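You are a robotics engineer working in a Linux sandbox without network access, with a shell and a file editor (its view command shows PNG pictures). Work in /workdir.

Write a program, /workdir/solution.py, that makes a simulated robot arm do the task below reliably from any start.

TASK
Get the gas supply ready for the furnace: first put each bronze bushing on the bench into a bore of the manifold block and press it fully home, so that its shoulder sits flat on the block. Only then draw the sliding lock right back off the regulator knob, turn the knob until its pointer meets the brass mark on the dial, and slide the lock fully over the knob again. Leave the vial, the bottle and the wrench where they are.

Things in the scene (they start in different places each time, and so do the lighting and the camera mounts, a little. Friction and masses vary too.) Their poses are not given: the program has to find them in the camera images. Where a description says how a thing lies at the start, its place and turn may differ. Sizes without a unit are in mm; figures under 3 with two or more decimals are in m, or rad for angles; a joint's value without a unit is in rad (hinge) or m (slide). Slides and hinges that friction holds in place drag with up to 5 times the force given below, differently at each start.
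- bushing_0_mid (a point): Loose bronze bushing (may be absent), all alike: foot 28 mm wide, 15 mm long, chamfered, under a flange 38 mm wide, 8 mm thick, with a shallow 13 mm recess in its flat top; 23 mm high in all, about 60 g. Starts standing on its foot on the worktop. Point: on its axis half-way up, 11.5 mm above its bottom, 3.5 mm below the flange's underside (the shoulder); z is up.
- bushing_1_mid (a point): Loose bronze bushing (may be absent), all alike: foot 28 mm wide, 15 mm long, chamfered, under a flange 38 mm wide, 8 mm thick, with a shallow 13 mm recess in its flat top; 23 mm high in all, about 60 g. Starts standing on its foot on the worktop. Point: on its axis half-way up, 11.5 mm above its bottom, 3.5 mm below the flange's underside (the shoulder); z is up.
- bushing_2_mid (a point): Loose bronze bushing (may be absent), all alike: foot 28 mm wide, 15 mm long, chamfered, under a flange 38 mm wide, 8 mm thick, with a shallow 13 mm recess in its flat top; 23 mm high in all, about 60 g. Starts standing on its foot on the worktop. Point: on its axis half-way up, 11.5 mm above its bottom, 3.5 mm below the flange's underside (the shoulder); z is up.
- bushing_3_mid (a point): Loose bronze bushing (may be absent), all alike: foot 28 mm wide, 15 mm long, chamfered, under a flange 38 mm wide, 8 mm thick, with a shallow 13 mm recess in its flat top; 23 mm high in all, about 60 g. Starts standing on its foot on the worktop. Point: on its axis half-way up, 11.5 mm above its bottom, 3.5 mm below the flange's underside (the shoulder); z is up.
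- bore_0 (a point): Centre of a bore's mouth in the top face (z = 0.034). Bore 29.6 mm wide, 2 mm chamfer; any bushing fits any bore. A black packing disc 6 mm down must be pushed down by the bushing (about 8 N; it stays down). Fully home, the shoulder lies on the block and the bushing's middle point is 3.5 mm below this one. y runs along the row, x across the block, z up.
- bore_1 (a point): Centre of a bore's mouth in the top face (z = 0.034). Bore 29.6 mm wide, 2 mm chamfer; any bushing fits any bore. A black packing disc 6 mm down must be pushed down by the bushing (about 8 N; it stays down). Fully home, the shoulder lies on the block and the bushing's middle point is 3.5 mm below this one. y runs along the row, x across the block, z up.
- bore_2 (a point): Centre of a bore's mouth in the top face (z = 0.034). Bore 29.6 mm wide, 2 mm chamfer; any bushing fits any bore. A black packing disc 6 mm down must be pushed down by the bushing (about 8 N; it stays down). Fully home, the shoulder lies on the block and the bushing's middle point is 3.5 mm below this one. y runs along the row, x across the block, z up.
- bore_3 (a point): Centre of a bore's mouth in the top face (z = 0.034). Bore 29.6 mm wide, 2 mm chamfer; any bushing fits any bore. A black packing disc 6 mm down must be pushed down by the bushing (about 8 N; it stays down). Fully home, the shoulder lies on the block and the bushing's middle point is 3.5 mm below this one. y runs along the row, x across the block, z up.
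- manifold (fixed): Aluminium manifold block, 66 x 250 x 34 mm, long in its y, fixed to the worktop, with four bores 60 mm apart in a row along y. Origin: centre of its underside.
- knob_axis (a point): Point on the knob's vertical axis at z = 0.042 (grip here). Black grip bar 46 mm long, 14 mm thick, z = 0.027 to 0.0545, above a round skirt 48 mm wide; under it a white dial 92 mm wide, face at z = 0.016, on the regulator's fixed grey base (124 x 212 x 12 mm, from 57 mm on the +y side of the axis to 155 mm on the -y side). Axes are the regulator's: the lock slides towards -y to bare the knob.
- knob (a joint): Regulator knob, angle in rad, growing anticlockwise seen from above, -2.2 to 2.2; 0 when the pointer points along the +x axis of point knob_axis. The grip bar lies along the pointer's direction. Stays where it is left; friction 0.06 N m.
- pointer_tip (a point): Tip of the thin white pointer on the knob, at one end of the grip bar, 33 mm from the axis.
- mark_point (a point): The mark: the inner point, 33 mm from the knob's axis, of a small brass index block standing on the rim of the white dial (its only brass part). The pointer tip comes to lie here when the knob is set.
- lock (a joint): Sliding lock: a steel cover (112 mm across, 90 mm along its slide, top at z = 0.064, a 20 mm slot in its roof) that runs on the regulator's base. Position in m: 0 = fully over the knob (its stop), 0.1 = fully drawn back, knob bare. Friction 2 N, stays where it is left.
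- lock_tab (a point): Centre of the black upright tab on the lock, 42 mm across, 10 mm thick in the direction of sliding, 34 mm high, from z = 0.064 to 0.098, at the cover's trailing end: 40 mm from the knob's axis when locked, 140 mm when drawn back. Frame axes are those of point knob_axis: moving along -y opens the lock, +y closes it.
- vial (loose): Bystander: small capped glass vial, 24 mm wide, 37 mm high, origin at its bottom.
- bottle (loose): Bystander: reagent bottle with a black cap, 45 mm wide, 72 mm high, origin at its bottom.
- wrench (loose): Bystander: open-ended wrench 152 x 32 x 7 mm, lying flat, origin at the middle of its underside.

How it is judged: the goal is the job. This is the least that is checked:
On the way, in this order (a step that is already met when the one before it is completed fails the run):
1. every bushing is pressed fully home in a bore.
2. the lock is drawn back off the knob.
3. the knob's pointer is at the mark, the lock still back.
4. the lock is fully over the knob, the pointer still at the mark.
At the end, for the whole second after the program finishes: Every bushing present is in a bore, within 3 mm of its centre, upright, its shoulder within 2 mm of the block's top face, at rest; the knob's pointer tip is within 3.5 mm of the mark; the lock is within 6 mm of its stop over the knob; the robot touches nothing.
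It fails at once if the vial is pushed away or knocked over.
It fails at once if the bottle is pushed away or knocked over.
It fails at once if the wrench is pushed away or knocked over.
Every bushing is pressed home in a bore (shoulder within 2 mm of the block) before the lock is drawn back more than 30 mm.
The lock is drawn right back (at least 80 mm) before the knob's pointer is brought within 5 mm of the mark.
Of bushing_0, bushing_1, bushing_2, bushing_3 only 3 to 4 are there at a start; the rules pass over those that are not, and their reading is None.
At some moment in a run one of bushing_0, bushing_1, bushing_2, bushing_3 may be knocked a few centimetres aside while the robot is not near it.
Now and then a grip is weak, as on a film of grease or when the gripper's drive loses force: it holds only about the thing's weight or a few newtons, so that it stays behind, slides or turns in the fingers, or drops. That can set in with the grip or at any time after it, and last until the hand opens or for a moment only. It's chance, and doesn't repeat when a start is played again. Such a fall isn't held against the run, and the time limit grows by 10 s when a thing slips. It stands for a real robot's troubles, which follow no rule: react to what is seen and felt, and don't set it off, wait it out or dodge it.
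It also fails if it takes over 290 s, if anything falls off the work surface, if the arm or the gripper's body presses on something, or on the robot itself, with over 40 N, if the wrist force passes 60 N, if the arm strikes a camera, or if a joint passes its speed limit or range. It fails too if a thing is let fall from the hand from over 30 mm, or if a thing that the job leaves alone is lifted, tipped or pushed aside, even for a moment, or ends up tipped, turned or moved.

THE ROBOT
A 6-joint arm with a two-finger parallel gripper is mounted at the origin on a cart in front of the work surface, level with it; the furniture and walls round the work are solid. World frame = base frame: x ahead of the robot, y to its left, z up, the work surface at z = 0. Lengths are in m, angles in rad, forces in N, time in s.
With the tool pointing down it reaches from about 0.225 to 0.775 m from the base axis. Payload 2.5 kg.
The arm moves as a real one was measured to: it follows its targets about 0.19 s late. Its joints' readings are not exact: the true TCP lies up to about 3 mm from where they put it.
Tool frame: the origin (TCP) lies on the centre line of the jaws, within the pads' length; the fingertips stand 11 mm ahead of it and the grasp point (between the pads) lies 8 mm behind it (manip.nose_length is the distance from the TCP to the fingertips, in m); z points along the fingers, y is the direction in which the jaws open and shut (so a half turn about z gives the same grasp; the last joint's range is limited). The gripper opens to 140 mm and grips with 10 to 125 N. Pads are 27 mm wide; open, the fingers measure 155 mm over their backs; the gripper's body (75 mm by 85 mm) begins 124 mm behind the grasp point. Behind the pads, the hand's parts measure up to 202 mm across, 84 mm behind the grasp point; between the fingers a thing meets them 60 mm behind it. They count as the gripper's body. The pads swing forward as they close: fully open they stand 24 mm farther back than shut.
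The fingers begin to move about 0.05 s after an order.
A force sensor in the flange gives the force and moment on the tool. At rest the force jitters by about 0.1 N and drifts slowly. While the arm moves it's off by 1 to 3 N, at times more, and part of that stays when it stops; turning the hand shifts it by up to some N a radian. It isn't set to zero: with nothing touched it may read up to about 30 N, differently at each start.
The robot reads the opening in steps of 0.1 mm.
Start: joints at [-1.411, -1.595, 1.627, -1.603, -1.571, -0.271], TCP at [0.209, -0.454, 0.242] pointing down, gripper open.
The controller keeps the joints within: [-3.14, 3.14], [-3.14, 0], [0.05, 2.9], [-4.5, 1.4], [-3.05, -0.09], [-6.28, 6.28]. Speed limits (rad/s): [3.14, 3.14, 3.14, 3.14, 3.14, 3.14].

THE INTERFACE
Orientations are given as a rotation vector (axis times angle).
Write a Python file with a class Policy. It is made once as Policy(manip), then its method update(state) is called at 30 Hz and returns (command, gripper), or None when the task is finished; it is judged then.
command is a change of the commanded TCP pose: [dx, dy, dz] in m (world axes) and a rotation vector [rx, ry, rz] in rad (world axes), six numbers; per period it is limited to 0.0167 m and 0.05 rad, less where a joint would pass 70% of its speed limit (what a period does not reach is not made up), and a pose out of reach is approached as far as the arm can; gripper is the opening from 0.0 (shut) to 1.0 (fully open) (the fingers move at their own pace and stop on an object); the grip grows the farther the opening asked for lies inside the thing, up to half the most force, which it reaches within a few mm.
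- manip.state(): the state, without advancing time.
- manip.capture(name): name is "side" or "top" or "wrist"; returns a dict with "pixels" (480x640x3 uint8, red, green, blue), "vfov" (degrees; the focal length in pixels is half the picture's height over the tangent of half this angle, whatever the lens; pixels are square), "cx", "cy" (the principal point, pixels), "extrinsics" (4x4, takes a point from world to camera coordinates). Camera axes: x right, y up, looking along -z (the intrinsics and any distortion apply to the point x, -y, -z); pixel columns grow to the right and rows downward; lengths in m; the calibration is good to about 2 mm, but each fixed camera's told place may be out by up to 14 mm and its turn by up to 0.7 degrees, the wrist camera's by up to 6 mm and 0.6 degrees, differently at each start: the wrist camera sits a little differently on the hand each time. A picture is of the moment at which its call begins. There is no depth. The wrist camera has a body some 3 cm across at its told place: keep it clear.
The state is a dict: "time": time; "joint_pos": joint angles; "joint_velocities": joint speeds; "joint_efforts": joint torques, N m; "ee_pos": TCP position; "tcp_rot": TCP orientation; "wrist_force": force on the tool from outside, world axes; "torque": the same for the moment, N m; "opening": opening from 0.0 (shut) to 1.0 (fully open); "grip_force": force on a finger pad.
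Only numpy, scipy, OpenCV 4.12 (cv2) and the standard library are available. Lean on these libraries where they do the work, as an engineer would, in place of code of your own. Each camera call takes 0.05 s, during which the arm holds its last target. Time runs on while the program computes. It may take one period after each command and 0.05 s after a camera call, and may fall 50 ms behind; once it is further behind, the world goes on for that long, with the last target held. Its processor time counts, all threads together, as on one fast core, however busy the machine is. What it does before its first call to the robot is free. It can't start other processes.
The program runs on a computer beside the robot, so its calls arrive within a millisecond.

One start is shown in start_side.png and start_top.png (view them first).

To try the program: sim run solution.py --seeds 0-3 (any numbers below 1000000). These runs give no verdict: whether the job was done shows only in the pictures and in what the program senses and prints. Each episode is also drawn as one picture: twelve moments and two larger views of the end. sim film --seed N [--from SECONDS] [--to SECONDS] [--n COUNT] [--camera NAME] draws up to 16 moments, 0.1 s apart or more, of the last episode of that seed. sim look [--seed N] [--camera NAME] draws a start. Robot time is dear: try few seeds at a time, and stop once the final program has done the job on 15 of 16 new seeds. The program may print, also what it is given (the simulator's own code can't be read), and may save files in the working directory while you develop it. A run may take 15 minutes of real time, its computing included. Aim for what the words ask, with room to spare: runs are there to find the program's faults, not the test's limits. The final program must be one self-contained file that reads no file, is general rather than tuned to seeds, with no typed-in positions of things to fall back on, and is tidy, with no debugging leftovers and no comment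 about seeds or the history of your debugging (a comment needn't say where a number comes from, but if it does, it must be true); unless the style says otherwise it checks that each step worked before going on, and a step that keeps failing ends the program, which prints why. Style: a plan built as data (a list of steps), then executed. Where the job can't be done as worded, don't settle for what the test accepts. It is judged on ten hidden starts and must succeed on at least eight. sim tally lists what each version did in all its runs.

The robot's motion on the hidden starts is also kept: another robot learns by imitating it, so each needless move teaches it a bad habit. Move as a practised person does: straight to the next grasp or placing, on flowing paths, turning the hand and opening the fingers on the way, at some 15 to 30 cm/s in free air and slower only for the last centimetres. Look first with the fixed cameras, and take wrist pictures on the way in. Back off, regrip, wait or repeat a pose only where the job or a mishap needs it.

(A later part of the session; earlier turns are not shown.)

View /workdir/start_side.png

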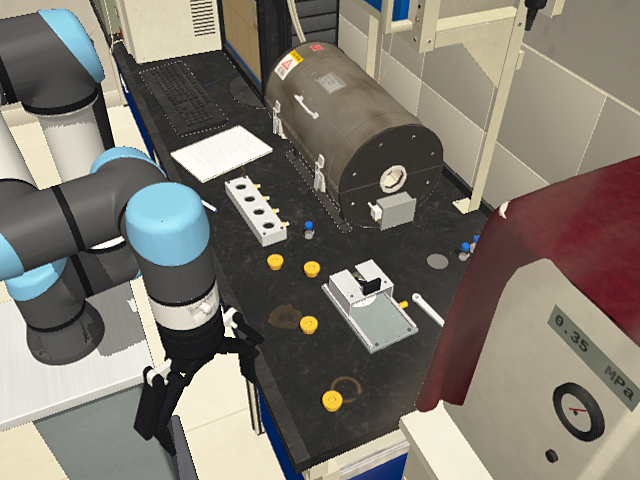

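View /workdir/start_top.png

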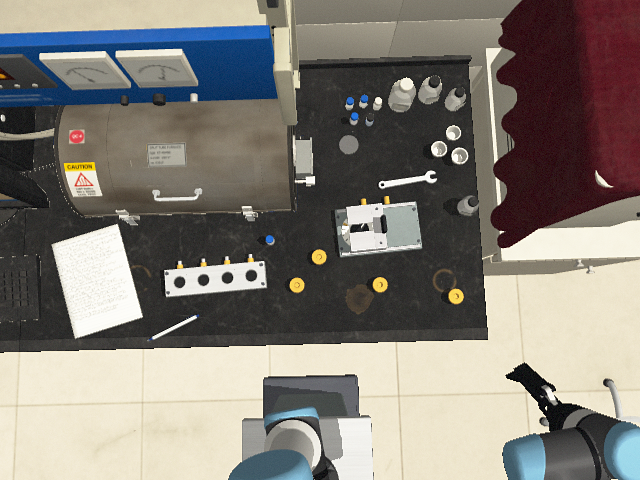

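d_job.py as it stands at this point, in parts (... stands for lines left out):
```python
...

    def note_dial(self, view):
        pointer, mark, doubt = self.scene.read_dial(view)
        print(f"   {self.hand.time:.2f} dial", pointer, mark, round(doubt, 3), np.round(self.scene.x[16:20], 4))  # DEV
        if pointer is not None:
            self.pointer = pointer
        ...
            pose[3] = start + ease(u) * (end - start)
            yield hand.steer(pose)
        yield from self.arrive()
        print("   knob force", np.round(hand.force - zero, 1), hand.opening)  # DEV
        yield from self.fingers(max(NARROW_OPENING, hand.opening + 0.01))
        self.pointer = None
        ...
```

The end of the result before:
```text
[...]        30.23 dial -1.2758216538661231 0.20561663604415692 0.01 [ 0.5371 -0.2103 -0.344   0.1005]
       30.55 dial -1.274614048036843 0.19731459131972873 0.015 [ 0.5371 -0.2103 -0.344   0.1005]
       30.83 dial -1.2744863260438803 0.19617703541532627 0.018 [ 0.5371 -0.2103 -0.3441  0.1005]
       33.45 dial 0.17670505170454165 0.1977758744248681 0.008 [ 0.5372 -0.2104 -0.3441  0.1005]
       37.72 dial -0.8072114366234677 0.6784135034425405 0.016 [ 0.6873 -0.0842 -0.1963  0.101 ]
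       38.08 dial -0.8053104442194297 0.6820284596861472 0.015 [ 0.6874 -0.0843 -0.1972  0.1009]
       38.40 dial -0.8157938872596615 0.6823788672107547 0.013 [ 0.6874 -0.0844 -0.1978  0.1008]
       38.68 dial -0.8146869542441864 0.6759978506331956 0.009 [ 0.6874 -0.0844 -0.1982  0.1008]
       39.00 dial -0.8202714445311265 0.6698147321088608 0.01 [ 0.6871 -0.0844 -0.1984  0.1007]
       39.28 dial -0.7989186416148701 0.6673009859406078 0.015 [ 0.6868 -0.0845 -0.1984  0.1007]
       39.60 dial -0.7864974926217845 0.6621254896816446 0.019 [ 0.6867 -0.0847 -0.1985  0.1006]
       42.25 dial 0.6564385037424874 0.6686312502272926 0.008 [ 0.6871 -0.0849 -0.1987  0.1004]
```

```bash
cd /workdir; grep -B16 "push: left -3.09" all.log; grep -A2 "push: left -3.09" all.log; python3 show.py d/run_578819.pkl 19.5 27.2 -1.9;python3 -c "
from g import *
log,pics=load('d/run_578819.pkl')
for st,p,m,g in log[::4]:
  if 19.5<st['time']<25: print(round(st['time'],2),(m[:3]*1000).round(1),round(st['opening']*140,1),round(st['grip_force'],1),(st['wrist_force']).round(1))
"
```

View /workdir/m0.png

```text
       in hand [-0.19  0.21] [-0.11  0.13  4.65]
       in hand [-0.32 -0.73] [-0.11  0.13  4.65]
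       in hand [ 0.74 -0.79] [-0.11  0.13  4.65]
       in hand [ 0.01 -0.94] [-0.09  0.03  4.65]
       push: left 0.54 drag 7.5 against 19.3 side [-8.2 -1.   0. ] open 32.8
       in hand [-0.03 -0.92] [-0.09  0.03  4.65]
       firm True seat error 0.0003233648942951826
     16.9 s  done: seat bushing 2
       take at [ 0.554 -0.13   0.018 -3.142  0.   ] gap 0.035
       grip 32.9 61.4
       in hand [-0.19  0.01] [-0.55 -0.    4.68]
       in hand [-0.06  0.12] [-0.55 -0.    4.68]
       in hand [-0.29 -0.36] [-0.55 -0.    4.68]
       in hand [-0.35 -0.42] [-0.55 -0.    4.68]
       in hand [-1.31 -0.66] [-0.55 -0.    4.68]
       in hand [-0.03 -2.02] [-0.6   0.03  4.68]
       push: left -3.09 drag 0.7 against 11.8 side [-4.2  1.   0. ] open 32.9
       push: left -3.09 drag 0.7 against 11.8 side [-4.2  1.   0. ] open 32.9
       in hand [-0.21  0.7 ] [-0.58 -0.07  1.02]
       firm True seat error 0.0009479143042065237
19.62 [ 553.8 -129.8   17.8] 37.8 0.7 [ 4.4 -8.6 10.5]
19.75 [ 554.3 -130.    18.3] 32.9 61.3 [ 2.4 -6.5 19.4]
19.93 [ 554.2 -129.9   18.4] 32.9 61.2 [ 5.5 -8.5 10.6]
20.07 [ 553.6 -129.5   24.2] 32.9 61.4 [ 4.6 -8.3  8.4]
20.25 [ 549.2 -119.8   38.2] 32.9 61.4 [ 4.  -7.8  9.1]
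20.38 [ 542.1 -102.3   46. ] 32.9 61.4 [  5.8 -10.2   8.5]
20.57 [528.3 -57.8  57.2] 32.9 61.4 [ 3.5 -7.8  8.5]
20.7 [521.9 -25.5  62.7] 32.9 61.4 [ 4.  -8.2  7.7]
20.88 [518.5  25.   69.6] 32.9 61.4 [ 4.6 -8.   8.3]
21.02 [521.2  58.1  72.9] 32.9 61.4 [ 4.7 -8.2  8. ]
21.2 [531.6 105.7  76.5] 32.9 61.4 [ 3.5 -9.   7.5]
21.33 [545.1 139.7  77.6] 32.9 61.4 [ 4.1 -7.8  9.4]
21.52 [564.  178.5  75.8] 32.9 61.4 [ 4.  -7.5  8.3]
21.65 [574.2 195.8  70.3] 32.9 61.4 [ 5.1 -7.7  8.4]
21.83 [578.6 203.7  60.5] 32.9 61.4 [ 4.6 -7.8  7.9]
21.97 [579.4 204.9  58. ] 32.9 61.4 [ 4.5 -7.9  8.6]
22.1 [579.6 205.3  56.3] 32.9 61.4 [ 4.3 -7.6  8.8]
22.23 [579.7 205.3  53.9] 32.9 61.4 [ 4.3 -8.   9.1]
22.37 [579.6 205.3  51.2] 32.9 61.4 [ 3.9 -7.7  8.5]
22.5 [579.7 205.5  48.8] 32.9 61.4 [ 4.9 -6.5  8.8]
22.63 [579.7 205.5  47. ] 32.9 61.4 [ 4.9 -6.3  8.7]
22.77 [579.9 205.6  46.2] 32.9 62.0 [ 2.3 -7.3 16. ]
22.9 [579.9 205.6  45.4] 32.9 62.0 [ 2.3 -6.8 16.5]
23.03 [579.8 205.6  44.5] 32.9 62.0 [ 2.4 -6.6 16.4]
23.17 [579.9 205.6  43.7] 32.9 62.0 [ 2.1 -6.9 16.1]
23.3 [579.9 205.6  42.9] 32.9 62.0 [ 2.4 -7.1 16.1]
23.43 [579.9 205.6  42.1] 32.9 62.0 [ 2.5 -7.1 16.4]
23.57 [579.9 205.6  41.4] 32.9 62.0 [ 2.2 -7.1 16.2]
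23.7 [579.9 205.6  40.5] 32.9 62.0 [ 2.4 -6.9 16.5]
23.83 [579.9 205.6  39.7] 32.9 62.0 [ 2.2 -7.  16.5]
23.97 [579.9 205.6  38.9] 32.9 62.0 [ 2.2 -7.  16.3]
24.1 [579.9 205.6  38.2] 32.9 62.0 [ 2.1 -6.9 16.1]
24.23 [579.9 205.6  37.5] 32.9 62.6 [-1.2 -7.3 23.1]
24.42 [579.7 205.4  37.3] 49.1 0.0 [ 4.2 -7.8  9.6]
24.6 [579.7 205.3  38. ] 50.0 0.0 [ 4.7 -7.5  8.8]
24.73 [579.8 205.3  43.4] 50.0 0.0 [ 4.3 -8.   8.3]
24.87 [580.3 205.5  51.3] 50.0 0.0 [ 4.9 -7.7  8.9]
```

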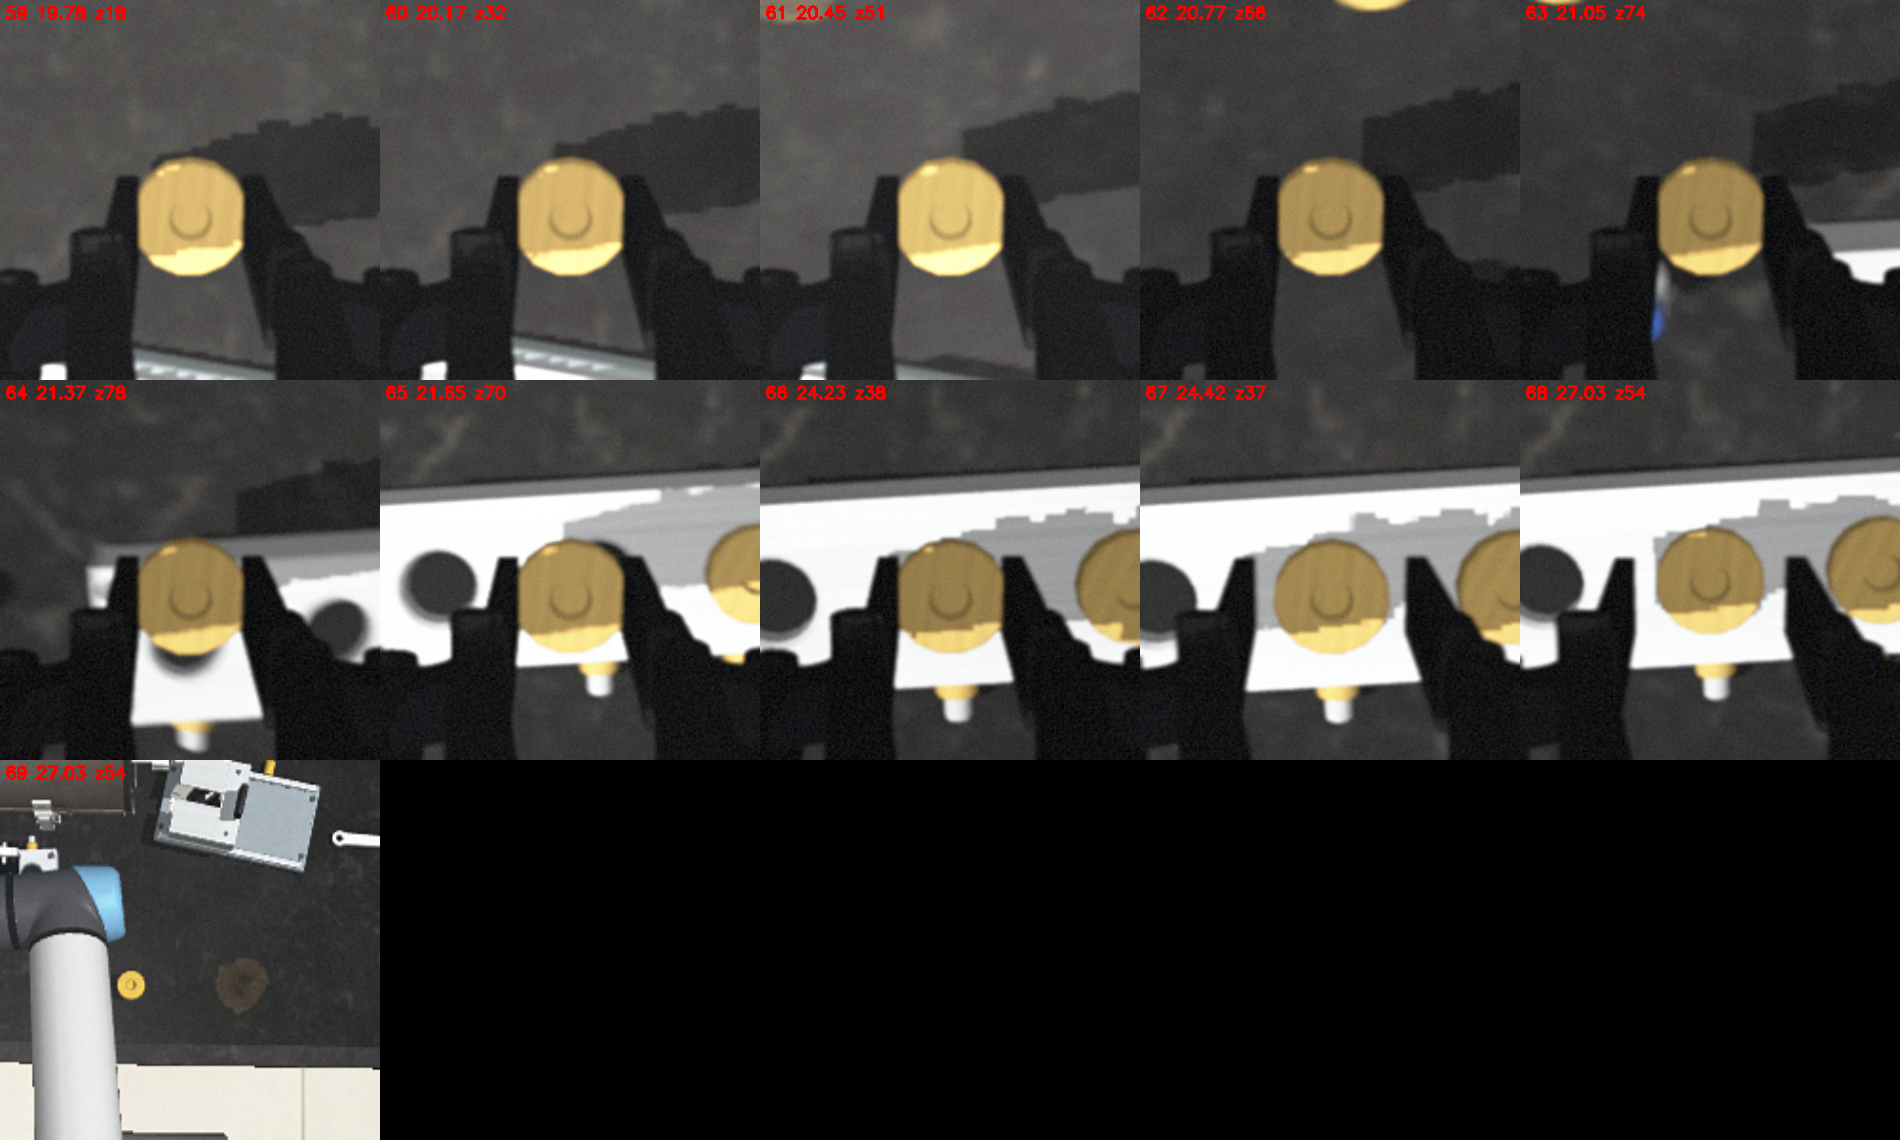

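```bash
cd /workdir; cat > d_job.py <<'E'
# ---------------------------------------------------------------------------------------------------- the job

GRIP_Z = 0.0175                 # fingertip height for taking a bushing: on the flange, just above its shoulder
TAB_GRIP_Z, BAR_GRIP_Z = 0.072, 0.033
BUSHING_OPENING, NARROW_OPENING, LOOKING_OPENING = 0.05, 0.03, 0.1
SQUEEZE = 0.012                 # how far inside a thing the fingers are sent for a full grip
DISC_STROKE = SHOULDER_Z - DISC_DEPTH
GLANCE_EVERY = 0.3
FORCE_CAP = 48

Step = namedtuple("Step", "name action arguments tries")
Stop = namedtuple("Stop", "past stroke")    # how far past its expected place a stop came, and after how much drag


class Load:
    """Where a gripped bushing sits in the hand, kept as its pixel in the wrist picture taken at the grip."""

    def __init__(self, scene, hand, bushing):
        self.scene, self.tip, self.yaw = scene, hand.tip, hand.measured[3]
        self.view = scene.glance(loaded=True)
        top = self.tip + turn(self.yaw) @ ((scene.top_of(bushing) - self.tip) @ turn(self.yaw) * (1, 0, 1))
        self.pixel, self.height = scene.see_gripped(self.view, top), top[2]

    def top(self):
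        return self.view.locate(self.scene.x, self.pixel, self.height)

    def offset(self, yaw):
        """From the fingertips to the bushing's top, with the hand turned to this yaw."""
        return turn(yaw - self.yaw) @ (self.top() - self.tip)

    def has_yielded(self, view):
        """Whether pushing has made it slide up the pads, which moves it down the picture."""
        seen = self.scene.flange_pixel(view, self.top(), self.view)
        print("   in hand", None if seen is None else np.round(seen - self.pixel, 2), np.round(self.offset(0) * 1000, 2))  # DEV
        return seen is None or seen[1] - self.pixel[1] > 1.2


class Policy:
    def __init__(self, manip):
        self.hand = Hand(manip)
        self.scene = Scene(manip, self.hand)
        self.load = None
        self.pointer = self.mark = None
        self.marks = []
        self.job = self.execute()

    def update(self, state):
        self.hand.read(state)
        return next(self.job, None)

    def plan(self):
        """The bushings go nearest first, each to the farthest free bore; a spare bore is one by the furnace."""
        scene = self.scene
        bushings = sorted(scene.bushings, key=lambda b: np.linalg.norm(scene.top_of(b) - self.hand.tip))
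        bores = sorted(range(len(BORE_Y)), key=lambda i: (self.lean_for(i), scene.bore(i)[1]))
        bores[:len(bushings)] = sorted(bores[:len(bushings)], key=lambda i: -scene.bore(i)[1])
        return [
            *(Step(f"seat bushing {n}", self.seat, (bushing, bores), 8) for n, bushing in enumerate(bushings, 1)),
            Step("make sure that no bushing is left", self.clear_bench, (bores,), 8),
            Step("draw the lock back", self.slide_lock, (LOCK_TRAVEL,), 5),
            Step("turn the knob to the mark", self.set_knob, (), 5),
            Step("slide the lock over the knob", self.slide_lock, (0.0,), 5),
            Step("withdraw", self.withdraw, (), 1),
        ]

    def execute(self):
        try:
            self.scene.survey()
        except Setback as setback:
            print(f"Stopped: {setback}.")
            return
        self.scene.glance()
        for step in self.plan():
            for _ in range(step.tries):
                try:
                    yield from step.action(*step.arguments)
                except Setback as setback:
                    reason = str(setback)
                    print(f"{self.hand.time:5.1f} s  could not {step.name}: {reason}")
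                    yield self.hand.hold()
                else:
                    print(f"{self.hand.time:5.1f} s  done: {step.name}")
                    break
            else:
                print(f"Stopped after {step.tries} tries to {step.name}: {reason}.")
                return

    # Basic moves. Each is a generator of commands, one per period.

    def travel(self, goal, room, opening=None, drop=0.02, end_speed=0.0, lowest=0.0, watch=None, guard=None):
        """Move in one arch to goal(), which pictures taken on the way keep refining.

        The fingers take on `opening` once they are clear; without one they are carrying a bushing.
        watch(view) sees each picture. guard(progress) is asked each period and may end the move by returning True.
        Returns whether the goal was reached.
        """
        hand, planned, loaded = self.hand, goal(), opening is None
        width = hand.opening if loaded else opening if hand.pose[2] > 0.15 else max(opening, hand.opening)
        route = room.route(hand.pose, planned, width, loaded, drop, end_speed, lowest)
        # The pictures are timed back from the end, where the hand is slow and near and they count most.
        glances = list(np.arange(route.times[-1] - 0.06, 0.1, -GLANCE_EVERY))
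        correction, clock, zero = np.zeros(5), 0.0, hand.resting_force()
        while clock < route.times[-1] or np.abs(goal() - hand.pose).max() > 3e-4:
            clock += hand.elapsed if clock else PERIOD
            if glances and clock > glances[-1]:
                glances.pop()
                view = self.scene.glance(loaded)
                if watch:
                    watch(view)
            progress = np.interp(clock, route.times, route.progress)
            if guard and guard(progress):
                return False
            if not loaded and np.interp(clock - LAG, route.times, route.progress) > 0:
                hand.target_opening = opening
            if clock < 0.5:
                zero = hand.resting_force()
            elif np.linalg.norm(hand.force - zero) > 14:
                yield hand.steer(hand.measured + (0, 0, 0.003, 0, 0))
                yield from self.shift(hand.measured + (0, 0, 0.015, 0, 0))
                raise Setback("the hand met something on its way")
            correction += 0.4 * (goal() - planned - correction)
            pose = np.array([np.interp(clock, route.times, column) for column in route.poses.T])
            yield hand.steer(pose + min(1.3 * progress, 1) * correction)
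        return True

    def shift(self, goal, speed=0.1):
        """A short straight move."""
        hand, start = self.hand, self.hand.pose
        duration = max(1.5 * np.linalg.norm((goal - start) * POSE_METRIC) / speed, 0.2)
        for u in np.linspace(0, 1, int(duration / PERIOD) + 2)[1:]:
            yield hand.steer(start + ease(u) * (goal - start))

    def arrive(self, within=0.001):
        """Let the arm catch up with its command."""
        hand = self.hand
        for _ in range(25):
            if np.linalg.norm((hand.measured - hand.pose) * POSE_METRIC) < within:
                return
            yield hand.hold()
        yield hand.steer(hand.measured)
        raise Setback("the arm did not get there")

    def fingers(self, opening):
        """Set the opening and wait until the fingers have stopped."""
        hand = self.hand
        hand.target_opening = opening
        recent = deque(maxlen=3)
        for i in range(40):
            yield hand.hold()
            recent.append(hand.opening)
            if abs(hand.opening - opening) < 0.0015 or (i > 2 and np.ptp(recent) < 0.0003):
                return

    def grip(self, width, what):
        """Close on a thing of this width. Returns the force reading from before the touch."""
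        hand = self.hand
        yield from self.arrive(0.002)
        opening, zero = hand.target_opening, hand.resting_force()
        for inside in (-0.001, -0.001, 0.001, 0.003, 0.005):     # meet the thing gently
            hand.target_opening = width - inside
            yield hand.hold()
        yield from self.fingers(max(width - SQUEEZE, 0))
        print(f'   grip {hand.opening*1000:.1f} {hand.grip_force:.1f}')  # DEV
        if not hand.holds(width):
            found = hand.opening
            yield from self.fingers(opening)
            raise Setback(f"the fingers closed to {1000 * found:.0f} mm, which is not the {what}")
        return zero

    def check_hold(self, width):
        if not self.hand.holds(width):
            raise Setback("the bushing slipped from the fingers")

    @staticmethod
    def give(force):
        """One period's yielding to an unwanted force."""
        size = np.linalg.norm(force)
        return force / max(size, 1e-6) * np.clip((size - 4) * 8e-5, 0, 0.004) * PERIOD

    def push(self, direction, length, zero, top_speed, slack=0.002, stroke=np.inf, firm=0.0, held=None):
        """Push along a line, giving way to side forces, up to a hard stop; None if none comes or `held` is lost.

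        The stop is expected after `length`, give or take `slack`, or sooner, `stroke` after a drag sets in.
        It is felt as a force well above that drag, and of at least `firm`.
        """
        hand = self.hand
        end = hand.pose[:3] @ direction + length
        onset, drags, speed = None, [0.0], 0.02
        while True:
            force = hand.force - zero
            against, reached = -force @ direction, hand.tip @ direction
            onset = reached if against < 3.5 or onset is None else onset
            left = min(end, onset + stroke) - reached
            if slack < left < slack + 0.005:
                drags.append(against)
            enough = min(max(np.median(drags) + 10, firm), FORCE_CAP) if left < slack else FORCE_CAP
            if against > enough or reached > end + slack + 0.002 or (held and not hand.holds(held)):
                break
            pose = hand.pose.copy()
            lead = pose[:3] @ direction - reached
            creep = np.clip((FORCE_CAP + 2 - against) / 6000, 0.0015, 0.007)
            if against > np.median(drags) + 16 and speed > 0.01:     # met too soon: take back the command's lead
                pose[:3] -= max(lead - 0.001, 0) * direction
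                top_speed = creep
            speed = min(speed + ACCELERATION * PERIOD, top_speed, creep + 4 * max(left - lead - slack, 0))
            pose[:3] += speed * PERIOD * direction + self.give(force + against * direction)
            yield hand.steer(pose)
        pose = hand.pose.copy()
        pose[:3] -= (pose[:3] @ direction - reached) * direction
        print(f"   push: past {(reached-end)*1000:.2f} stroke {(reached-onset)*1000:.1f} drag {np.median(drags):.1f} against {against:.1f} side {np.round(force+against*direction,1)} open {hand.opening*1000:.1f}")  # DEV
        yield hand.steer(pose)
        return Stop(reached - end, reached - onset) if against > enough else None

    # The bushings.

    def lean_for(self, bore):
        """The lean that keeps the gripper's body off the furnace over this bore."""
        return float(np.clip((self.scene.bore(bore)[0] + 0.044 - FURNACE_FRONT) / 0.135, 0, 0.2))

    def seat(self, bushing, bores):
        """Bring a bushing from wherever it is now to being fully home in the first free one of `bores`."""
        if bushing.status == "held" and not self.hand.holds(2 * FLANGE_R):
            bushing.status = "lost"
        if bushing.status == "lost":
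            yield from self.recover(bushing)
        bore = next((i for i in bores if all(b.bore != i for b in self.scene.bushings)), None)
        if bushing.status == "loose":
            yield from self.take(bushing, bore)
        if bushing.status == "held":
            yield from self.insert(bushing, bore)
        if bushing.status == "entered":
            yield from self.press(bushing)

    def clear_bench(self, bores):
        """Seat any bushing that the first look missed."""
        scene = self.scene
        if len(scene.bushings) < len(BORE_Y) and all(b.status == "seated" for b in scene.bushings):
            view = scene.capture("top")
            for point, pixel, _ in scene.standing(view)[:len(BORE_Y) - len(scene.bushings)]:
                scene.add_bushing(view, point, pixel)
        for bushing in scene.bushings:
            yield from self.seat(bushing, bores)

    def take(self, bushing, bore):
        """Grip an upright bushing by its flange, the hand turned only as far as the things beside it require."""
        scene, hand = self.scene, self.hand
        if hand.time > scene.top_time + 1:
            scene.see_bushings(scene.capture("top"))

        def grasp(yaw):
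            lean = self.lean_for(bore)
            return np.r_[scene.top_of(bushing)[:2], bushing.floor + GRIP_Z + 0.006 * lean, yaw, lean]

        def moved(progress):
            """Start anew if it has been knocked aside, and do not go down round it unseen."""
            if progress > 0.999 and hand.pose[2] < scene.top_of(bushing)[2] + 0.02 and hand.time > bushing.seen + 0.8:
                scene.glance()
                if bushing.seen < hand.time:
                    bushing.status = "lost"
                    raise Setback("the bushing is not where it was")
            return bushing.moves != moves

        for _ in range(6):
            room, moves = Room(scene, without=bushing), bushing.moves
            yaws = INWARD + np.radians(np.arange(-90, 91, 7.5))
            gaps = room.clearance(np.array([grasp(yaw) for yaw in yaws]), BUSHING_OPENING)
            best = np.argmax(np.minimum(gaps, 0.012) - 0.003 * abs(yaws - INWARD))
            opening = BUSHING_OPENING if gaps[best] > 0.003 else BUSHING_OPENING - 0.006
            print(f"   take at {np.round(grasp(yaws[best]),3).tolist()} gap {gaps[best]:.3f}")  # DEV
            if (yield from self.travel(lambda: grasp(yaws[best]), room, opening, drop=0.03, guard=moved)):
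                break
        else:
            raise Setback("the bushing does not stay in one place")
        yield from self.grip(2 * FLANGE_R, "bushing")
        bushing.status = "held"
        self.load = Load(scene, hand, bushing)

    def insert(self, bushing, bore):
        """Carry the gripped bushing to a bore, push it in and let go."""
        scene, hand, load = self.scene, self.hand, self.load
        lean, hover = hand.pose[4], 0.003

        def goal():
            return np.r_[scene.bore(bore, z=BLOCK_H + BUSHING_H + hover) - load.offset(INWARD), INWARD, lean]

        def watch(view):
            if not view.brass_at(load.pixel):
                bushing.status = "lost"
                raise Setback("the bushing is no longer between the fingers")

        yield from self.travel(goal, Room(scene), drop=0.012, end_speed=0.02, watch=watch,
                               guard=lambda _: self.check_hold(2 * FLANGE_R))
        stop = yield from self.push(-UP, SHOULDER_Z + hover, hand.resting_force(), 0.022, stroke=DISC_STROKE,
                                    held=2 * FLANGE_R)
        yielded = load.has_yielded(scene.capture("wrist"))
        bushing.status = "lost"         # until it is seen in the bore
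        yield from self.fingers(BUSHING_OPENING)
        error = scene.seat_error(scene.glance(), bore)
        print("   yielded", yielded, "seat error", error)  # DEV
        if error is None:
            raise Setback("the bushing did not enter the bore")
        # It is home if it stopped at the right depth or, had it sunk in the fingers, after the disc's whole stroke.
        deep = stop and stop.past < 0.001 and (stop.past > -0.0015 or abs(stop.stroke - DISC_STROKE) < 0.001)
        scene.put_in_bore(bushing, bore, home=deep and not yielded and error < 0.002)

    def press(self, bushing):
        """Press a bushing that stands in a bore fully home with the fingertips."""
        scene, hand = self.scene, self.hand
        print(f"{hand.time:5.1f} s  the bushing may not be home: pressing it with the fingertips")
        seated = scene.top_of(bushing)
        above = np.r_[seated + (DISC_STROKE + 0.005) * UP, INWARD, self.lean_for(bushing.bore)]
        if np.linalg.norm((hand.pose - above)[:2]) < 0.004 and abs(hand.pose[3] - INWARD) < 0.1:
            yield from self.shift(above)
        else:
            yield from self.travel(lambda: above, Room(scene), BUSHING_OPENING, drop=0.01)
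        yield from self.arrive(0.002)
        yield from self.fingers(0.016)
        stop = yield from self.push(-UP, above[2] - seated[2], hand.resting_force(), 0.02, slack=0.004, firm=25)
        yield from self.shift(hand.pose + (0, 0, 0.012, 0, 0))
        yield from self.fingers(BUSHING_OPENING)
        error = scene.seat_error(scene.capture("wrist"), bushing.bore)
        print("   pressed", stop, error)  # DEV
        if not stop or abs(stop.past) > 0.004 or error is None or error > 0.003:
            bushing.status, bushing.bore, bushing.jammed = "lost", None, True
            raise Setback("pressing did not bring the bushing home")
        scene.put_in_bore(bushing, bushing.bore, home=True)

    # A bushing that got away.

    def recover(self, bushing):
        """Find a lost bushing and, unless it stands upright or in a bore, stand it up on the bench."""
        scene = self.scene
        for _ in range(4):
            lie = yield from self.search()
            jammed, bushing.jammed = bushing.jammed, False
            if lie.floor == BLOCK_H - DISC_DEPTH and lie.tilt < 0.6 and not jammed:
                scene.put_in_bore(bushing, scene.nearest_bore(lie.centre), home=False)
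                return
            if lie.tilt == 0:
                bushing.status, bushing.floor, bushing.seen = "loose", lie.floor, self.hand.time
                scene.reset(bushing.slot, lie.centre[:2], 0.002)
                return
            yield from self.tip_up(lie, min(lie.tilt, 1.4))
        raise Setback("the bushing cannot be stood up")

    def search(self):
        """Look for a stray bushing, from here if that will do, else from above it, and tell how it lies."""
        scene, hand = self.scene, self.hand
        yield from self.fingers(max(BUSHING_OPENING, hand.opening))
        near = hand.tip
        for attempt in range(6):
            yield from self.arrive()
            found, view = yield from self.stray_at_rest(near)
            if found:
                lie = scene.lie_of(view, *found)
                overhead = hand.opening > 0.8 * LOOKING_OPENING and np.linalg.norm((hand.tip - found[1])[:2]) < 0.06
                if lie and (lie.tilt == 0 or overhead):
                    return lie
            found = found or scene.stray(scene.capture("top"), near)
            if found:
                near = found[1]
                lookout = np.r_[near + (0.06 + 0.01 * attempt) * UP, INWARD, 0]
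            else:       # rise for a wider view, or draw the arm back out of the top camera's way
                lookout = np.r_[near[:2], 0.2, INWARD, 0] if attempt % 2 == 0 else OUT_OF_VIEW.copy()
            if lookout[1] > FURNACE_END - 0.12:
                lookout[0] = min(lookout[0], FURNACE_FRONT - 0.055)
            room = Room(scene)
            lookout[2] = max(lookout[2], room.headroom(lookout[None], LOOKING_OPENING, False)[0])
            yield from self.travel(lambda: lookout, room, LOOKING_OPENING, drop=0, lowest=0.06)
            yield from self.fingers(LOOKING_OPENING)
        raise Setback("the bushing is not to be found")

    def stray_at_rest(self, near):
        """What the wrist camera shows of a stray bushing once that has stopped rolling."""
        before = None
        for _ in range(25):
            view = self.scene.capture("wrist")
            found = self.scene.stray(view, near)
            if not found or (before and np.linalg.norm(found[1] - before[1]) < 0.0007):
                break
            before = found
            for _ in range(4):
                yield self.hand.hold()
        return found, view

    def tip_up(self, lie, angle):
        """Grip a fallen bushing, tip it by `angle` towards upright by leaning the hand, and set it on the bench."""
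        scene, hand = self.scene, self.hand
        print(f"{hand.time:5.1f} s  the bushing lies tilted by {np.degrees(lie.tilt):.0f} degrees: tipping it up")
        room, inverted = Room(scene), lie.tilt == np.pi
        width = 2 * (FOOT_R if inverted else FLANGE_R)
        options = []        # the grasp, the direction of the tilt, the lean at the end
        for direction in np.arange(0, 2 * np.pi, 0.5) if inverted else [lie.direction]:
            for half_turns, share in product(range(-4, 2), (0.2, 0.35, 0.5) if inverted else (0.2, 0.35, 0.5, 0.65)):
                swing = -angle if half_turns % 2 else angle
                yaw, lean = direction + half_turns * np.pi, share * swing
                if inverted:        # by the foot, the pads' corners just above the flange
                    tip = lie.centre + (0.0065 + PAD_HALF * abs(np.sin(lean))) * UP
                else:
                    tip = lie.centre - 0.005 * (turn(yaw) @ (np.sin(lean), 0, np.cos(lean)))
                options.append((*tip, yaw, lean, direction, lean - swing))
        options = np.array(options)
        cost = (room.awkwardness(options[:, :5], width + 0.012) + 0.001 * abs(options[:, 3] - hand.pose[3])
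                + 0.005 * abs(options[:, 6]))
        grasp, (direction, lean) = np.split(options[cost.argmin()], [5])
        print("   tip up", np.round(grasp, 3), lean, cost.min())  # DEV
        yield from self.travel(lambda: grasp, room, width + 0.012, drop=0.03)
        yield from self.grip(width, "bushing")

        rims = np.concatenate(bushing_parts(lie.tilt, direction)) + lie.centre - grasp[:3]
        height = -(attitude((0, 0, 0, 0, lean)) * attitude(grasp).inv()).apply(rims)[:, 2].min()
        spots = scene.free_spots + ([lie.centre[:2]] if lie.floor == 0 else [])
        options = np.array([(max(x, SET_DOWN_X), y, height + 0.005, grasp[3] + yaw, lean)
                            for x, y in spots for yaw in np.arange(-3, 3.1, 0.5)])
        crowded = np.maximum(0.02 - room.clearance(options * (1, 1, 0, 1, 0), width, room.things), 0)
        cost = (room.awkwardness(options, width + 0.02) + crowded + 0.001 * abs(options[:, 3] - grasp[3])
                + 0.02 * np.linalg.norm(options[:, :2] - grasp[:2], axis=1))
        down = options[cost.argmin()]
        print("   down", np.round(down, 3), cost.min())  # DEV
        yield from self.travel(lambda: down, room, guard=lambda _: self.check_hold(width))
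        yield from self.arrive()
        zero = hand.resting_force()
        while (hand.force - zero)[2] < 4 and hand.pose[2] > down[2] - 0.012:
            yield hand.steer(hand.pose - (0, 0, 0.008 * PERIOD, 0, 0))
        yield hand.steer(hand.measured)
        yield from self.fingers(BUSHING_OPENING + 0.006)
        yield from self.shift(hand.pose + (0, 0, 0.035, 0, 0))

    # The regulator.

    def note_dial(self, view):
        pointer, mark, doubt = self.scene.read_dial(view)
        print(f"   {self.hand.time:.2f} dial", pointer, mark, round(doubt, 3), np.round(self.scene.x[16:20], 4))  # DEV
        if pointer is not None:
            self.pointer = pointer
        if mark is not None and abs(mark) < KNOB_RANGE + 0.1:
            self.marks.append((mark, doubt ** -2))
            marks, weights = np.transpose(self.marks)
            self.mark = np.average(marks, weights=weights * (abs(marks - np.median(marks)) < 0.15) + 1e-6)

    def slide_lock(self, position):
        """Take the lock by its tab, with the jaws along the slide, and move it to one of its stops."""
        scene, hand = self.scene, self.hand

        def tab():
            return np.r_[scene.on_lock((0, TAB_Y, TAB_GRIP_Z)), INWARD + wrap(scene.heading, np.pi), 0]

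        def hand_position():
            return TAB_Y - local(scene.x[REGULATOR], hand.tip)[1]

        if np.linalg.norm((hand.pose - tab())[:3]) > 0.02:      # else the fingers are still astride it
            yield from self.travel(tab, Room(scene), NARROW_OPENING)
        zero = yield from self.grip(2 * TAB_HALF[1], "lock's tab")
        direction = turn(scene.heading)[:, 1] * (-1 if position else 1)
        stop = yield from self.push(direction, abs(position - hand_position()), zero, 0.15, held=2 * TAB_HALF[1])
        there = stop and abs(hand_position() - position) < 0.004
        scene.reset(LOCK, position if there else hand_position(), 0.001 if there else 0.004)
        yield from self.fingers(max(NARROW_OPENING, hand.opening + 0.01))
        if not there:
            raise Setback(f"{'it stuck' if stop else 'the grip gave way'} at about {1000 * scene.lock:.0f} mm")

    def set_knob(self):
        """Take the knob by its bar and turn it, within its range, until the pointer meets the mark."""
        scene, hand = self.scene, self.hand
        self.note_dial(scene.glance())
        if self.pointer is None or self.mark is None:
            yield from self.travel(lambda: np.r_[scene.on_regulator((0, 0, 0.12)), INWARD, 0], Room(scene),
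                                   BUSHING_OPENING, drop=0, watch=self.note_dial)
            if self.pointer is None or self.mark is None:
                raise Setback("the pointer or the mark is not to be seen")
        room = Room(scene)

        def grasp(angle, half_turns):
            return np.r_[scene.on_regulator((0, 0, BAR_GRIP_Z)), scene.heading + angle + half_turns * np.pi, 0]

        def cost(half_turns):
            sweep = np.linspace(grasp(self.pointer, half_turns), grasp(self.mark, half_turns), 15)
            gap = room.clearance(sweep, NARROW_OPENING, room.furniture).min()
            beyond = max(YAW_RANGE[0] - sweep[:, 3].min(), sweep[:, 3].max() - YAW_RANGE[1])
            return abs(sweep[0, 3] - hand.pose[3]) + abs(sweep[-1, 3] - INWARD) + 300 * max(0.015 - gap, beyond, 0)

        way = min(range(-3, 2), key=cost)
        away = hand.pose - grasp(self.pointer, way)
        if np.linalg.norm(away[:3]) < 0.005 and abs(away[3]) < 0.8:     # the fingers are still astride it
            yield from self.shift(grasp(self.pointer, way), 0.2)
        else:
            yield from self.travel(lambda: grasp(self.pointer, way), room, NARROW_OPENING, watch=self.note_dial)
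        zero = yield from self.grip(BAR_THICK, "knob's bar")
        start, end = hand.pose[3], grasp(self.mark, way)[3]
        for u in np.linspace(0, 1, int(max(0.5, 1.15 * abs(end - start)) / PERIOD))[1:]:
            if not hand.holds(BAR_THICK):
                break
            yield hand.steer(np.r_[hand.pose[:3] + self.give(hand.force - zero), start + ease(u) * (end - start), 0])
        yield from self.arrive(0.002)
        print("   knob force", np.round(hand.force - zero, 1), hand.opening, round(start, 2), round(end, 2))  # DEV
        yield from self.fingers(max(NARROW_OPENING, hand.opening + 0.01))
        self.pointer = None
        self.note_dial(scene.capture("wrist"))
        if self.pointer is None or abs(self.pointer - self.mark) > 0.05:
            raise Setback("the pointer is not at the mark")
        print("   knob error", round(self.pointer - self.mark, 3))  # DEV

    def withdraw(self):
        yield from self.shift(self.hand.pose + (0, 0, 0.06, 0, 0), 0.2)
        yield from self.arrive(0.005)
E
python3 - <<'E'
from ed import *
sub('a_head.py',"from collections import deque, namedtuple\n","from collections import deque, namedtuple\nfrom itertools import product\n")
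sub('a_head.py',"PERIOD, LAG, FULL_OPENING = 1 / 30, 0.19, 0.14","PERIOD, LAG, FULL_OPENING, PAD_HALF = 1 / 30, 0.19, 0.14, 0.0135")
sub('c_move.py',"SPEED, ACCELERATION, TURN_ARM = 0.27, 0.8, 0.23     # a turn counts as a path of TURN_ARM per radian\n","""OUT_OF_VIEW = np.array([0.3, -0.25, 0.2, INWARD, 0])    # leaves the bench open to the top camera
SET_DOWN_X = 0.42               # a bushing is set down no nearer to the robot, so that it cannot roll off the bench
SPEED, ACCELERATION = 0.27, 0.8
POSE_METRIC = np.array([1, 1, 1, 0.23, 0.46])           # the length of path that a change of pose counts as
""")
sub('c_move.py',"        metric = np.array([1, 1, 1, TURN_ARM, 2 * TURN_ARM])\n","")
sub('c_move.py',"* metric,","* POSE_METRIC,")
sub('c_move.py',"0.0135","PAD_HALF",2)
sub('c_move.py','bushing.status != "lost"','bushing.status not in ("held", "lost")')
sub('b_see.py','# or "lost", "entered"','# or "held", "lost", "entered"')
sub('b_see.py',"min(np.linalg.norm((self.bore(i) - point)[:2]) for i in range(len(BORE_Y))) < 0.008","np.linalg.norm((self.bore(self.nearest_bore(point)) - point)[:2]) < 0.008")
sub('b_see.py',"    def on_regulator(","    def nearest_bore(self, point):\n        return min(range(len(BORE_Y)), key=lambda i: np.linalg.norm(self.bore(i) - point))\n\n    def on_regulator(")
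E
sh mk.sh; python3 -m pyflakes solution.py 2>&1 | head; for s in 100-101 102-103 104-105 106-107; do sh r.sh $s > o$s.txt & done; wait; cat o10[0-6]-*.txt
```

```text
seed 100: ran (46.21 s, 0.26 s of it while the program computed)
  peaks (forces smoothed over 0.04 s; joint_speed as a share of its limit): {'wrist_N': 22.43, 'joint_speed': 0.46}
  printed:
       take at [0.395, -0.319, 0.018, -3.142, 0.0] gap 0.094
       push: past -0.41 stroke 9.4 drag 7.9 against 18.9 side [-8.8 -2.2  0. ] open 32.8
       yielded False seat error 0.0004972482721581515
      8.5 s  done: seat bushing 1
       take at [0.553, -0.419, 0.018, -3.142, 0.0] gap -0.004
       push: past 0.66 stroke 9.6 drag 7.3 against 19.3 side [-6.4 -2.7  0. ] open 33.0
       yielded False seat error 0.0002563745271522132
     17.8 s  done: seat bushing 2
       take at [0.43, -0.169, 0.018, -3.142, 0.0] gap 0.067
       push: past -0.34 stroke 9.4 drag 6.6 against 17.0 side [-6.  -2.6  0. ] open 32.8
       yielded False seat error 0.00014690222362885
     24.8 s  done: seat bushing 3
       take at [0.504, -0.048, 0.018, -3.142, 0.0] gap 0.055
     27.4 s  could not seat bushing 4: the bushing is no longer between the fingers
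       lie [(0.976), (0.976), (0.982), (0.981), (0.978), (0.981), (0.91)] Lie(centre=array([ 0.505172  , -0.04872419,  0.02266689]), floor=0.0, tilt=0.5, direction=(3.15))
     30.8 s  the bushing lies tilted by 29 degrees: tipping it up
       tip up [ 0.507 -0.049  0.018 -3.133  0.325] -0.175 0.0008834073464102067
     33.2 s  could not seat bushing 4: the arm did not get there
     35.7 s  could not seat bushing 4: the arm did not get there
       lie [(0.982), (0.981), (0.984), (0.983), (0.983), (0.987), (0.899)] Lie(centre=array([ 0.50559016, -0.04845425,  0.019     ]), floor=0.0, tilt=0, direction=0)
       take at [0.506, -0.048, 0.018, -3.142, 0.0] gap 0.055
     37.6 s  could not seat bushing 4: the arm did not get there
       take at [0.505, -0.048, 0.018, -3.142, 0.0] gap 0.055
     39.3 s  could not seat bushing 4: the arm did not get there
       take at [0.505, -0.048, 0.018, -3.142, 0.0] gap 0.055
     41.1 s  could not seat bushing 4: the arm did not get there
       take at [0.505, -0.048, 0.018, -3.142, 0.0] gap 0.055
     42.8 s  could not seat bushing 4: the arm did not get there
       take at [0.505, -0.048, 0.018, -3.142, 0.0] gap 0.055
     44.6 s  could not seat bushing 4: the arm did not get there
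    Stopped after 8 tries to seat bushing 4: the arm did not get there.
    d/run_502165.pkl [-0.0017 -0.006   0.0001  0.0049 -0.0023 -0.0042] delay 0.0107
seed 101: ran (42.18 s, 0.25 s of it while the program computed)
  peaks (forces smoothed over 0.04 s; joint_speed as a share of its limit): {'wrist_N': 21.65, 'joint_speed': 0.45}
  printed:
       take at [0.488, -0.33, 0.018, -3.142, 0.0] gap 0.030
      4.0 s  could not seat bushing 1: the bushing slipped from the fingers
       lie [(0.827), (0.835), (0.821), (0.809), (0.789), (0.729), (0.778)] Lie(centre=array([ 0.49064335, -0.33555986,  0.01920648]), floor=0.0, tilt=(1.2160906747839564), direction=(4.8))
       lie [(0.941), (0.938), (0.936), (0.937), (0.936), (0.971), (0.939)] Lie(centre=array([ 0.5526835, -0.3844202,  0.019    ]), floor=0.0, tilt=0, direction=0)
       take at [0.553, -0.384, 0.018, -3.142, 0.0] gap 0.031
       push: past 0.45 stroke 9.8 drag 7.4 against 19.6 side [-8.5 -3.1  0. ] open 33.0
       yielded False seat error 0.0008284453685555378
     12.2 s  done: seat bushing 1
       take at [0.49, -0.334, 0.018, -3.142, 0.0] gap 0.033
       push: past 0.18 stroke 9.6 drag 6.6 against 19.1 side [-7.9 -1.9  0. ] open 32.9
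       yielded False seat error 0.0005640465714156527
     20.4 s  done: seat bushing 2
       take at [0.461, 0.045, 0.018, -3.142, 0.0] gap 0.044
       push: past -0.29 stroke 9.5 drag 6.7 against 18.5 side [-8.1 -1.3  0. ] open 32.8
       yielded False seat error 0.0002713696200240265
     25.3 s  done: seat bushing 3
     25.3 s  done: make sure that no bushing is left
       push: past 1.38 stroke 100.0 drag 4.7 against 15.6 side [-2.   0.4  7.6] open 7.6
     30.4 s  done: draw the lock back
       knob force [1.2 3.9 3.4] 0.01133 -4.4 -2.61
       knob error -0.014
     35.4 s  done: turn the knob to the mark
       push: past 0.64 stroke 100.6 drag 5.2 against 15.5 side [-1.   0.2  2.1] open 7.6
     40.0 s  done: slide the lock over the knob
     40.6 s  done: withdraw
    d/run_514042.pkl [-0.0012 -0.0036  0.0019 -0.0018 -0.0028  0.0083] delay -0.0
2 run
seed 102: stopped at 27.16 s: the force at the wrist passed 60 N (27.16 s, 0.17 s of it while the program computed)
  peaks (forces smoothed over 0.04 s; joint_speed as a share of its limit): {'wrist_N': 63.83, 'joint_speed': 0.45}
  printed:
       take at [0.515, -0.35, 0.018, -3.142, 0.0] gap 0.065
      4.6 s  could not seat bushing 1: the bushing is no longer between the fingers
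       lie [(0.955), (0.969), (0.962), (0.965), (0.964), (0.95), (0.892)] Lie(centre=array([ 0.51889764, -0.18141229,  0.02266689]), floor=0.0, tilt=0.5, direction=(3.4))
      6.6 s  the bushing lies tilted by 29 degrees: tipping it up
       tip up [ 0.52  -0.181  0.018 -2.883  0.325] -0.175 0.0245800586399235
       down [ 0.525 -0.345  0.019 -2.883 -0.175] 0.003285250140070434
     11.7 s  could not seat bushing 1: the arm did not get there
       lie [(0.972), (0.973), (0.976), (0.974), (0.974), (0.995), (0.895)] Lie(centre=array([ 0.51434785, -0.34826565,  0.019     ]), floor=0.0, tilt=0, direction=0)
       take at [0.514, -0.348, 0.018, -3.142, 0.0] gap 0.067
     14.8 s  could not seat bushing 1: the bushing is no longer between the fingers
       lie [(0.974), (0.977), (0.979), (0.973), (0.973), (0.973), (0.911)] Lie(centre=array([ 0.55474807, -0.15081154,  0.02266689]), floor=0.0, tilt=0.5, direction=(2.8))
     16.8 s  the bushing lies tilted by 29 degrees: tipping it up
       tip up [ 0.556 -0.151  0.018 -3.483  0.325] -0.175 0.013279159818679359
     19.3 s  could not seat bushing 1: the arm did not get there
     22.0 s  could not seat bushing 1: the arm did not get there
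     24.0 s  could not seat bushing 1: the arm did not get there
       lie [(0.905), (0.91), (0.91), (0.911), (0.906), (0.906), (0.899)] Lie(centre=array([ 0.5546874 , -0.15148853,  0.02266689]), floor=0.0, tilt=0.5, direction=(1.85))
     25.2 s  the bushing lies tilted by 29 degrees: tipping it up
       tip up [ 0.555 -0.152  0.018 -4.433  0.175] -0.325 0.03071862644499977
    d/run_583213.pkl [-0.0029  0.0018 -0.004   0.0041 -0.0063  0.0047] delay -0.0001
seed 103: ran (37.24 s, 0.21 s of it while the program computed)
  peaks (forces smoothed over 0.04 s; joint_speed as a share of its limit): {'wrist_N': 23.76, 'joint_speed': 0.45}
  printed:
       take at [0.397, -0.268, 0.018, -3.142, 0.0] gap 0.054
       push: past -0.31 stroke 9.3 drag 7.0 against 18.5 side [-6.8 -3.   0. ] open 32.8
       yielded False seat error 0.0001903579778956648
      8.1 s  done: seat bushing 1
       take at [0.484, -0.182, 0.018, -3.142, 0.0] gap 0.021
       push: past -0.16 stroke 9.8 drag 7.1 against 17.8 side [-6.6 -2.6  0. ] open 32.9
       yielded False seat error 0.000244569894497834
     15.2 s  done: seat bushing 2
       take at [0.541, 0.026, 0.018, -3.142, 0.0] gap 0.041
       push: past -0.01 stroke 9.4 drag 6.7 against 18.6 side [-7.8 -1.8  0. ] open 32.9
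       yielded False seat error 0.00023730701489208677
     20.4 s  done: seat bushing 3
     20.4 s  done: make sure that no bushing is left
       push: past 0.56 stroke 81.3 drag 8.3 against 19.1 side [-3.7 -2.  12.2] open 7.7
     25.3 s  done: draw the lock back
       knob force [ 5.7 -4.4  0.4] 0.01133 -3.75 -1.86
       knob error -0.033
     30.4 s  done: turn the knob to the mark
       push: past 0.76 stroke 100.6 drag 8.2 against 18.6 side [ 3.6  1.9 -7.7] open 7.6
     35.1 s  done: slide the lock over the knob
     35.7 s  done: withdraw
    d/run_501455.pkl [ 0.0018 -0.0034 -0.0002  0.0001 -0.0007 -0.0003] delay 0.0
2 run
seed 104: ran (39.54 s, 0.26 s of it while the program computed)
  peaks (forces smoothed over 0.04 s; joint_speed as a share of its limit): {'wrist_N': 23.49, 'joint_speed': 0.46}
  printed:
       take at [0.421, -0.294, 0.018, -3.142, 0.0] gap 0.116
       push: past -0.33 stroke 9.3 drag 6.9 against 18.4 side [-6. -3.  0.] open 32.8
       yielded False seat error 0.00024721813076172605
      8.3 s  done: seat bushing 1
       take at [0.469, -0.087, 0.018, -3.142, 0.0] gap 0.055
     11.4 s  could not seat bushing 2: the bushing slipped from the fingers
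       lie [(0.892), (0.896), (0.899), (0.899), (0.898), (0.907), (0.918)] Lie(centre=array([ 0.47321094, -0.08566834,  0.004     ]), floor=0.0, tilt=3.141592653589793, direction=0)
       lie [(0.97), (0.968), (0.97), (0.965), (0.964), (0.985), (0.929)] Lie(centre=array([ 0.46887175, -0.08661518,  0.019     ]), floor=0.0, tilt=0, direction=0)
       take at [0.469, -0.087, 0.018, -3.142, 0.0] gap 0.055
       push: past -0.37 stroke 9.3 drag 6.9 against 17.0 side [-5.3 -2.   0. ] open 32.8
       yielded False seat error 0.00023258618541866248
     17.8 s  done: seat bushing 2
       take at [0.538, 0.02, 0.018, -3.142, 0.0] gap 0.034
       push: past -0.02 stroke 9.9 drag 6.8 against 17.1 side [-6.4 -1.5  0. ] open 32.8
       yielded False seat error 0.0005736918849373893
     23.0 s  done: seat bushing 3
     23.0 s  done: make sure that no bushing is left
       push: past 1.10 stroke 84.3 drag 10.1 against 21.0 side [-3.3  0.3  8.1] open 7.6
     28.2 s  done: draw the lock back
       knob force [-0.1 -1.4  4.3] 0.01133 -4.11 -2.68
       knob error -0.001
     32.6 s  done: turn the knob to the mark
       push: past 0.72 stroke 100.8 drag 10.0 against 20.5 side [-0.  0. -0.] open 7.6
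     37.4 s  done: slide the lock over the knob
     38.0 s  done: withdraw
    d/run_532870.pkl [-0.0034 -0.0044  0.0017  0.0028 -0.0049  0.0024] delay -0.0001
seed 105: ran (46.28 s, 0.17 s of it while the program computed)
  peaks (forces smoothed over 0.04 s; joint_speed as a share of its limit): {'wrist_N': 21.89, 'joint_speed': 0.45}
  printed:
       take at [0.433, -0.254, 0.018, -3.142, 0.0] gap 0.062
       push: past -0.58 stroke 9.4 drag 7.0 against 18.0 side [-6.6 -2.8  0. ] open 32.8
       yielded False seat error 0.00019202276019258298
      8.2 s  done: seat bushing 1
       take at [0.51, -0.373, 0.018, -3.142, 0.0] gap 0.042
       push: past 0.05 stroke 9.4 drag 7.3 against 17.7 side [-6.  -1.7  0. ] open 32.9
       yielded False seat error 0.0003063024507327909
     16.8 s  done: seat bushing 2
       take at [0.426, -0.143, 0.018, -3.142, 0.0] gap 0.074
       push: past -0.61 stroke 9.4 drag 7.2 against 17.8 side [-7.1 -1.3  0. ] open 32.8
       yielded False seat error 8.202876479002656e-05
     23.6 s  done: seat bushing 3
       take at [0.533, -0.046, 0.018, -3.142, 0.0] gap 0.019
       push: past -0.26 stroke 9.7 drag 7.2 against 18.2 side [-6.9 -0.8  0. ] open 32.9
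       yielded False seat error 0.00013078805627884355
     29.0 s  done: seat bushing 4
     29.0 s  done: make sure that no bushing is left
       push: past 0.70 stroke 95.3 drag 7.7 against 18.4 side [-4.7 -0.7  9.5] open 7.7
     34.0 s  done: draw the lock back
       knob force [4.4 2.5 2.9] 0.01133 -4.27 -2.23
       knob error -0.027
     39.4 s  done: turn the knob to the mark
       push: past 0.71 stroke 100.7 drag 7.6 against 17.6 side [ 4.2  0.6 -4.7] open 7.6
     44.1 s  done: slide the lock over the knob
     44.7 s  done: withdraw
    d/run_590776.pkl [ 0.0039 -0.0004  0.0022  0.0023 -0.0009  0.0114] delay 0.0042
2 run
seed 106: ran (35.98 s, 0.3 s of it while the program computed)
  peaks (forces smoothed over 0.04 s; joint_speed as a share of its limit): {'wrist_N': 21.53, 'joint_speed': 0.45}
  printed:
       take at [0.47, -0.359, 0.018, -3.142, 0.0] gap 0.056
       push: past 0.30 stroke 9.5 drag 7.3 against 19.2 side [-6.  -1.2  0. ] open 32.9
       yielded False seat error 0.0001190145776172066
      8.1 s  done: seat bushing 1
       take at [0.585, -0.403, 0.018, -3.142, 0.0] gap 0.012
       push: past 0.90 stroke 9.8 drag 7.1 against 17.7 side [-5.9 -0.7  0. ] open 33.0
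       yielded False seat error 0.000541910292980301
     16.1 s  done: seat bushing 2
       take at [0.478, -0.086, 0.018, -3.142, 0.0] gap 0.062
       push: past -0.14 stroke 9.7 drag 7.0 against 17.9 side [-6.5  0.6  0. ] open 32.8
       yielded False seat error 0.00017529279853260843
     21.1 s  done: seat bushing 3
     21.1 s  done: make sure that no bushing is left
       push: past 1.26 stroke 17.2 drag 4.5 against 15.1 side [-3.7  0.6  7.8] open 7.6
     25.9 s  done: draw the lock back
       knob force [-1.3  1.3  6. ] 0.01133 -4.02 -3.32
       knob error -0.016
     29.5 s  done: turn the knob to the mark
       push: past 0.51 stroke 21.0 drag 3.9 against 14.5 side [-0.6  0.1  0.9] open 7.6
     33.8 s  done: slide the lock over the knob
     34.4 s  done: withdraw
    d/run_510107.pkl [ 0.0009 -0.002   0.0032  0.0034  0.0074  0.0013] delay 0.0001
seed 107: ran (36.15 s, 0.18 s of it while the program computed)
  peaks (forces smoothed over 0.04 s; joint_speed as a share of its limit): {'wrist_N': 21.67, 'joint_speed': 0.46}
  printed:
       take at [0.42, -0.311, 0.018, -3.142, 0.0] gap 0.038
       push: past -0.31 stroke 9.8 drag 7.0 against 17.4 side [-4.9 -2.9  0. ] open 32.8
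       yielded False seat error 0.0003939179834777217
      8.3 s  done: seat bushing 1
       take at [0.433, -0.082, 0.018, -3.142, 0.0] gap 0.033
       push: past -0.52 stroke 9.6 drag 7.5 against 18.9 side [-7.1 -1.6  0. ] open 32.8
       yielded False seat error 0.00022888917329249867
     14.6 s  done: seat bushing 2
       take at [0.435, 0.019, 0.018, -3.142, 0.0] gap 0.051
       push: past -0.55 stroke 9.7 drag 7.2 against 17.9 side [-6.5 -0.7  0. ] open 32.8
       yielded False seat error 0.00031455135032175304
     19.8 s  done: seat bushing 3
     19.8 s  done: make sure that no bushing is left
       push: past 0.74 stroke 98.4 drag 7.4 against 17.9 side [-2.6  0.1  9.7] open 7.6
     24.6 s  done: draw the lock back
       knob force [-1.  -3.5  3.4] 0.01133 -4.56 -3.02
       knob error -0.023
     29.6 s  done: turn the knob to the mark
       push: past 0.89 stroke 100.8 drag 7.4 against 18.5 side [ 1.4 -0.1 -2.4] open 7.6
     34.0 s  done: slide the lock over the knob
     34.6 s  done: withdraw
    d/run_558814.pkl [ 0.0009 -0.0017 -0.0012  0.0073  0.004   0.0097] delay 0.0
2 run
```

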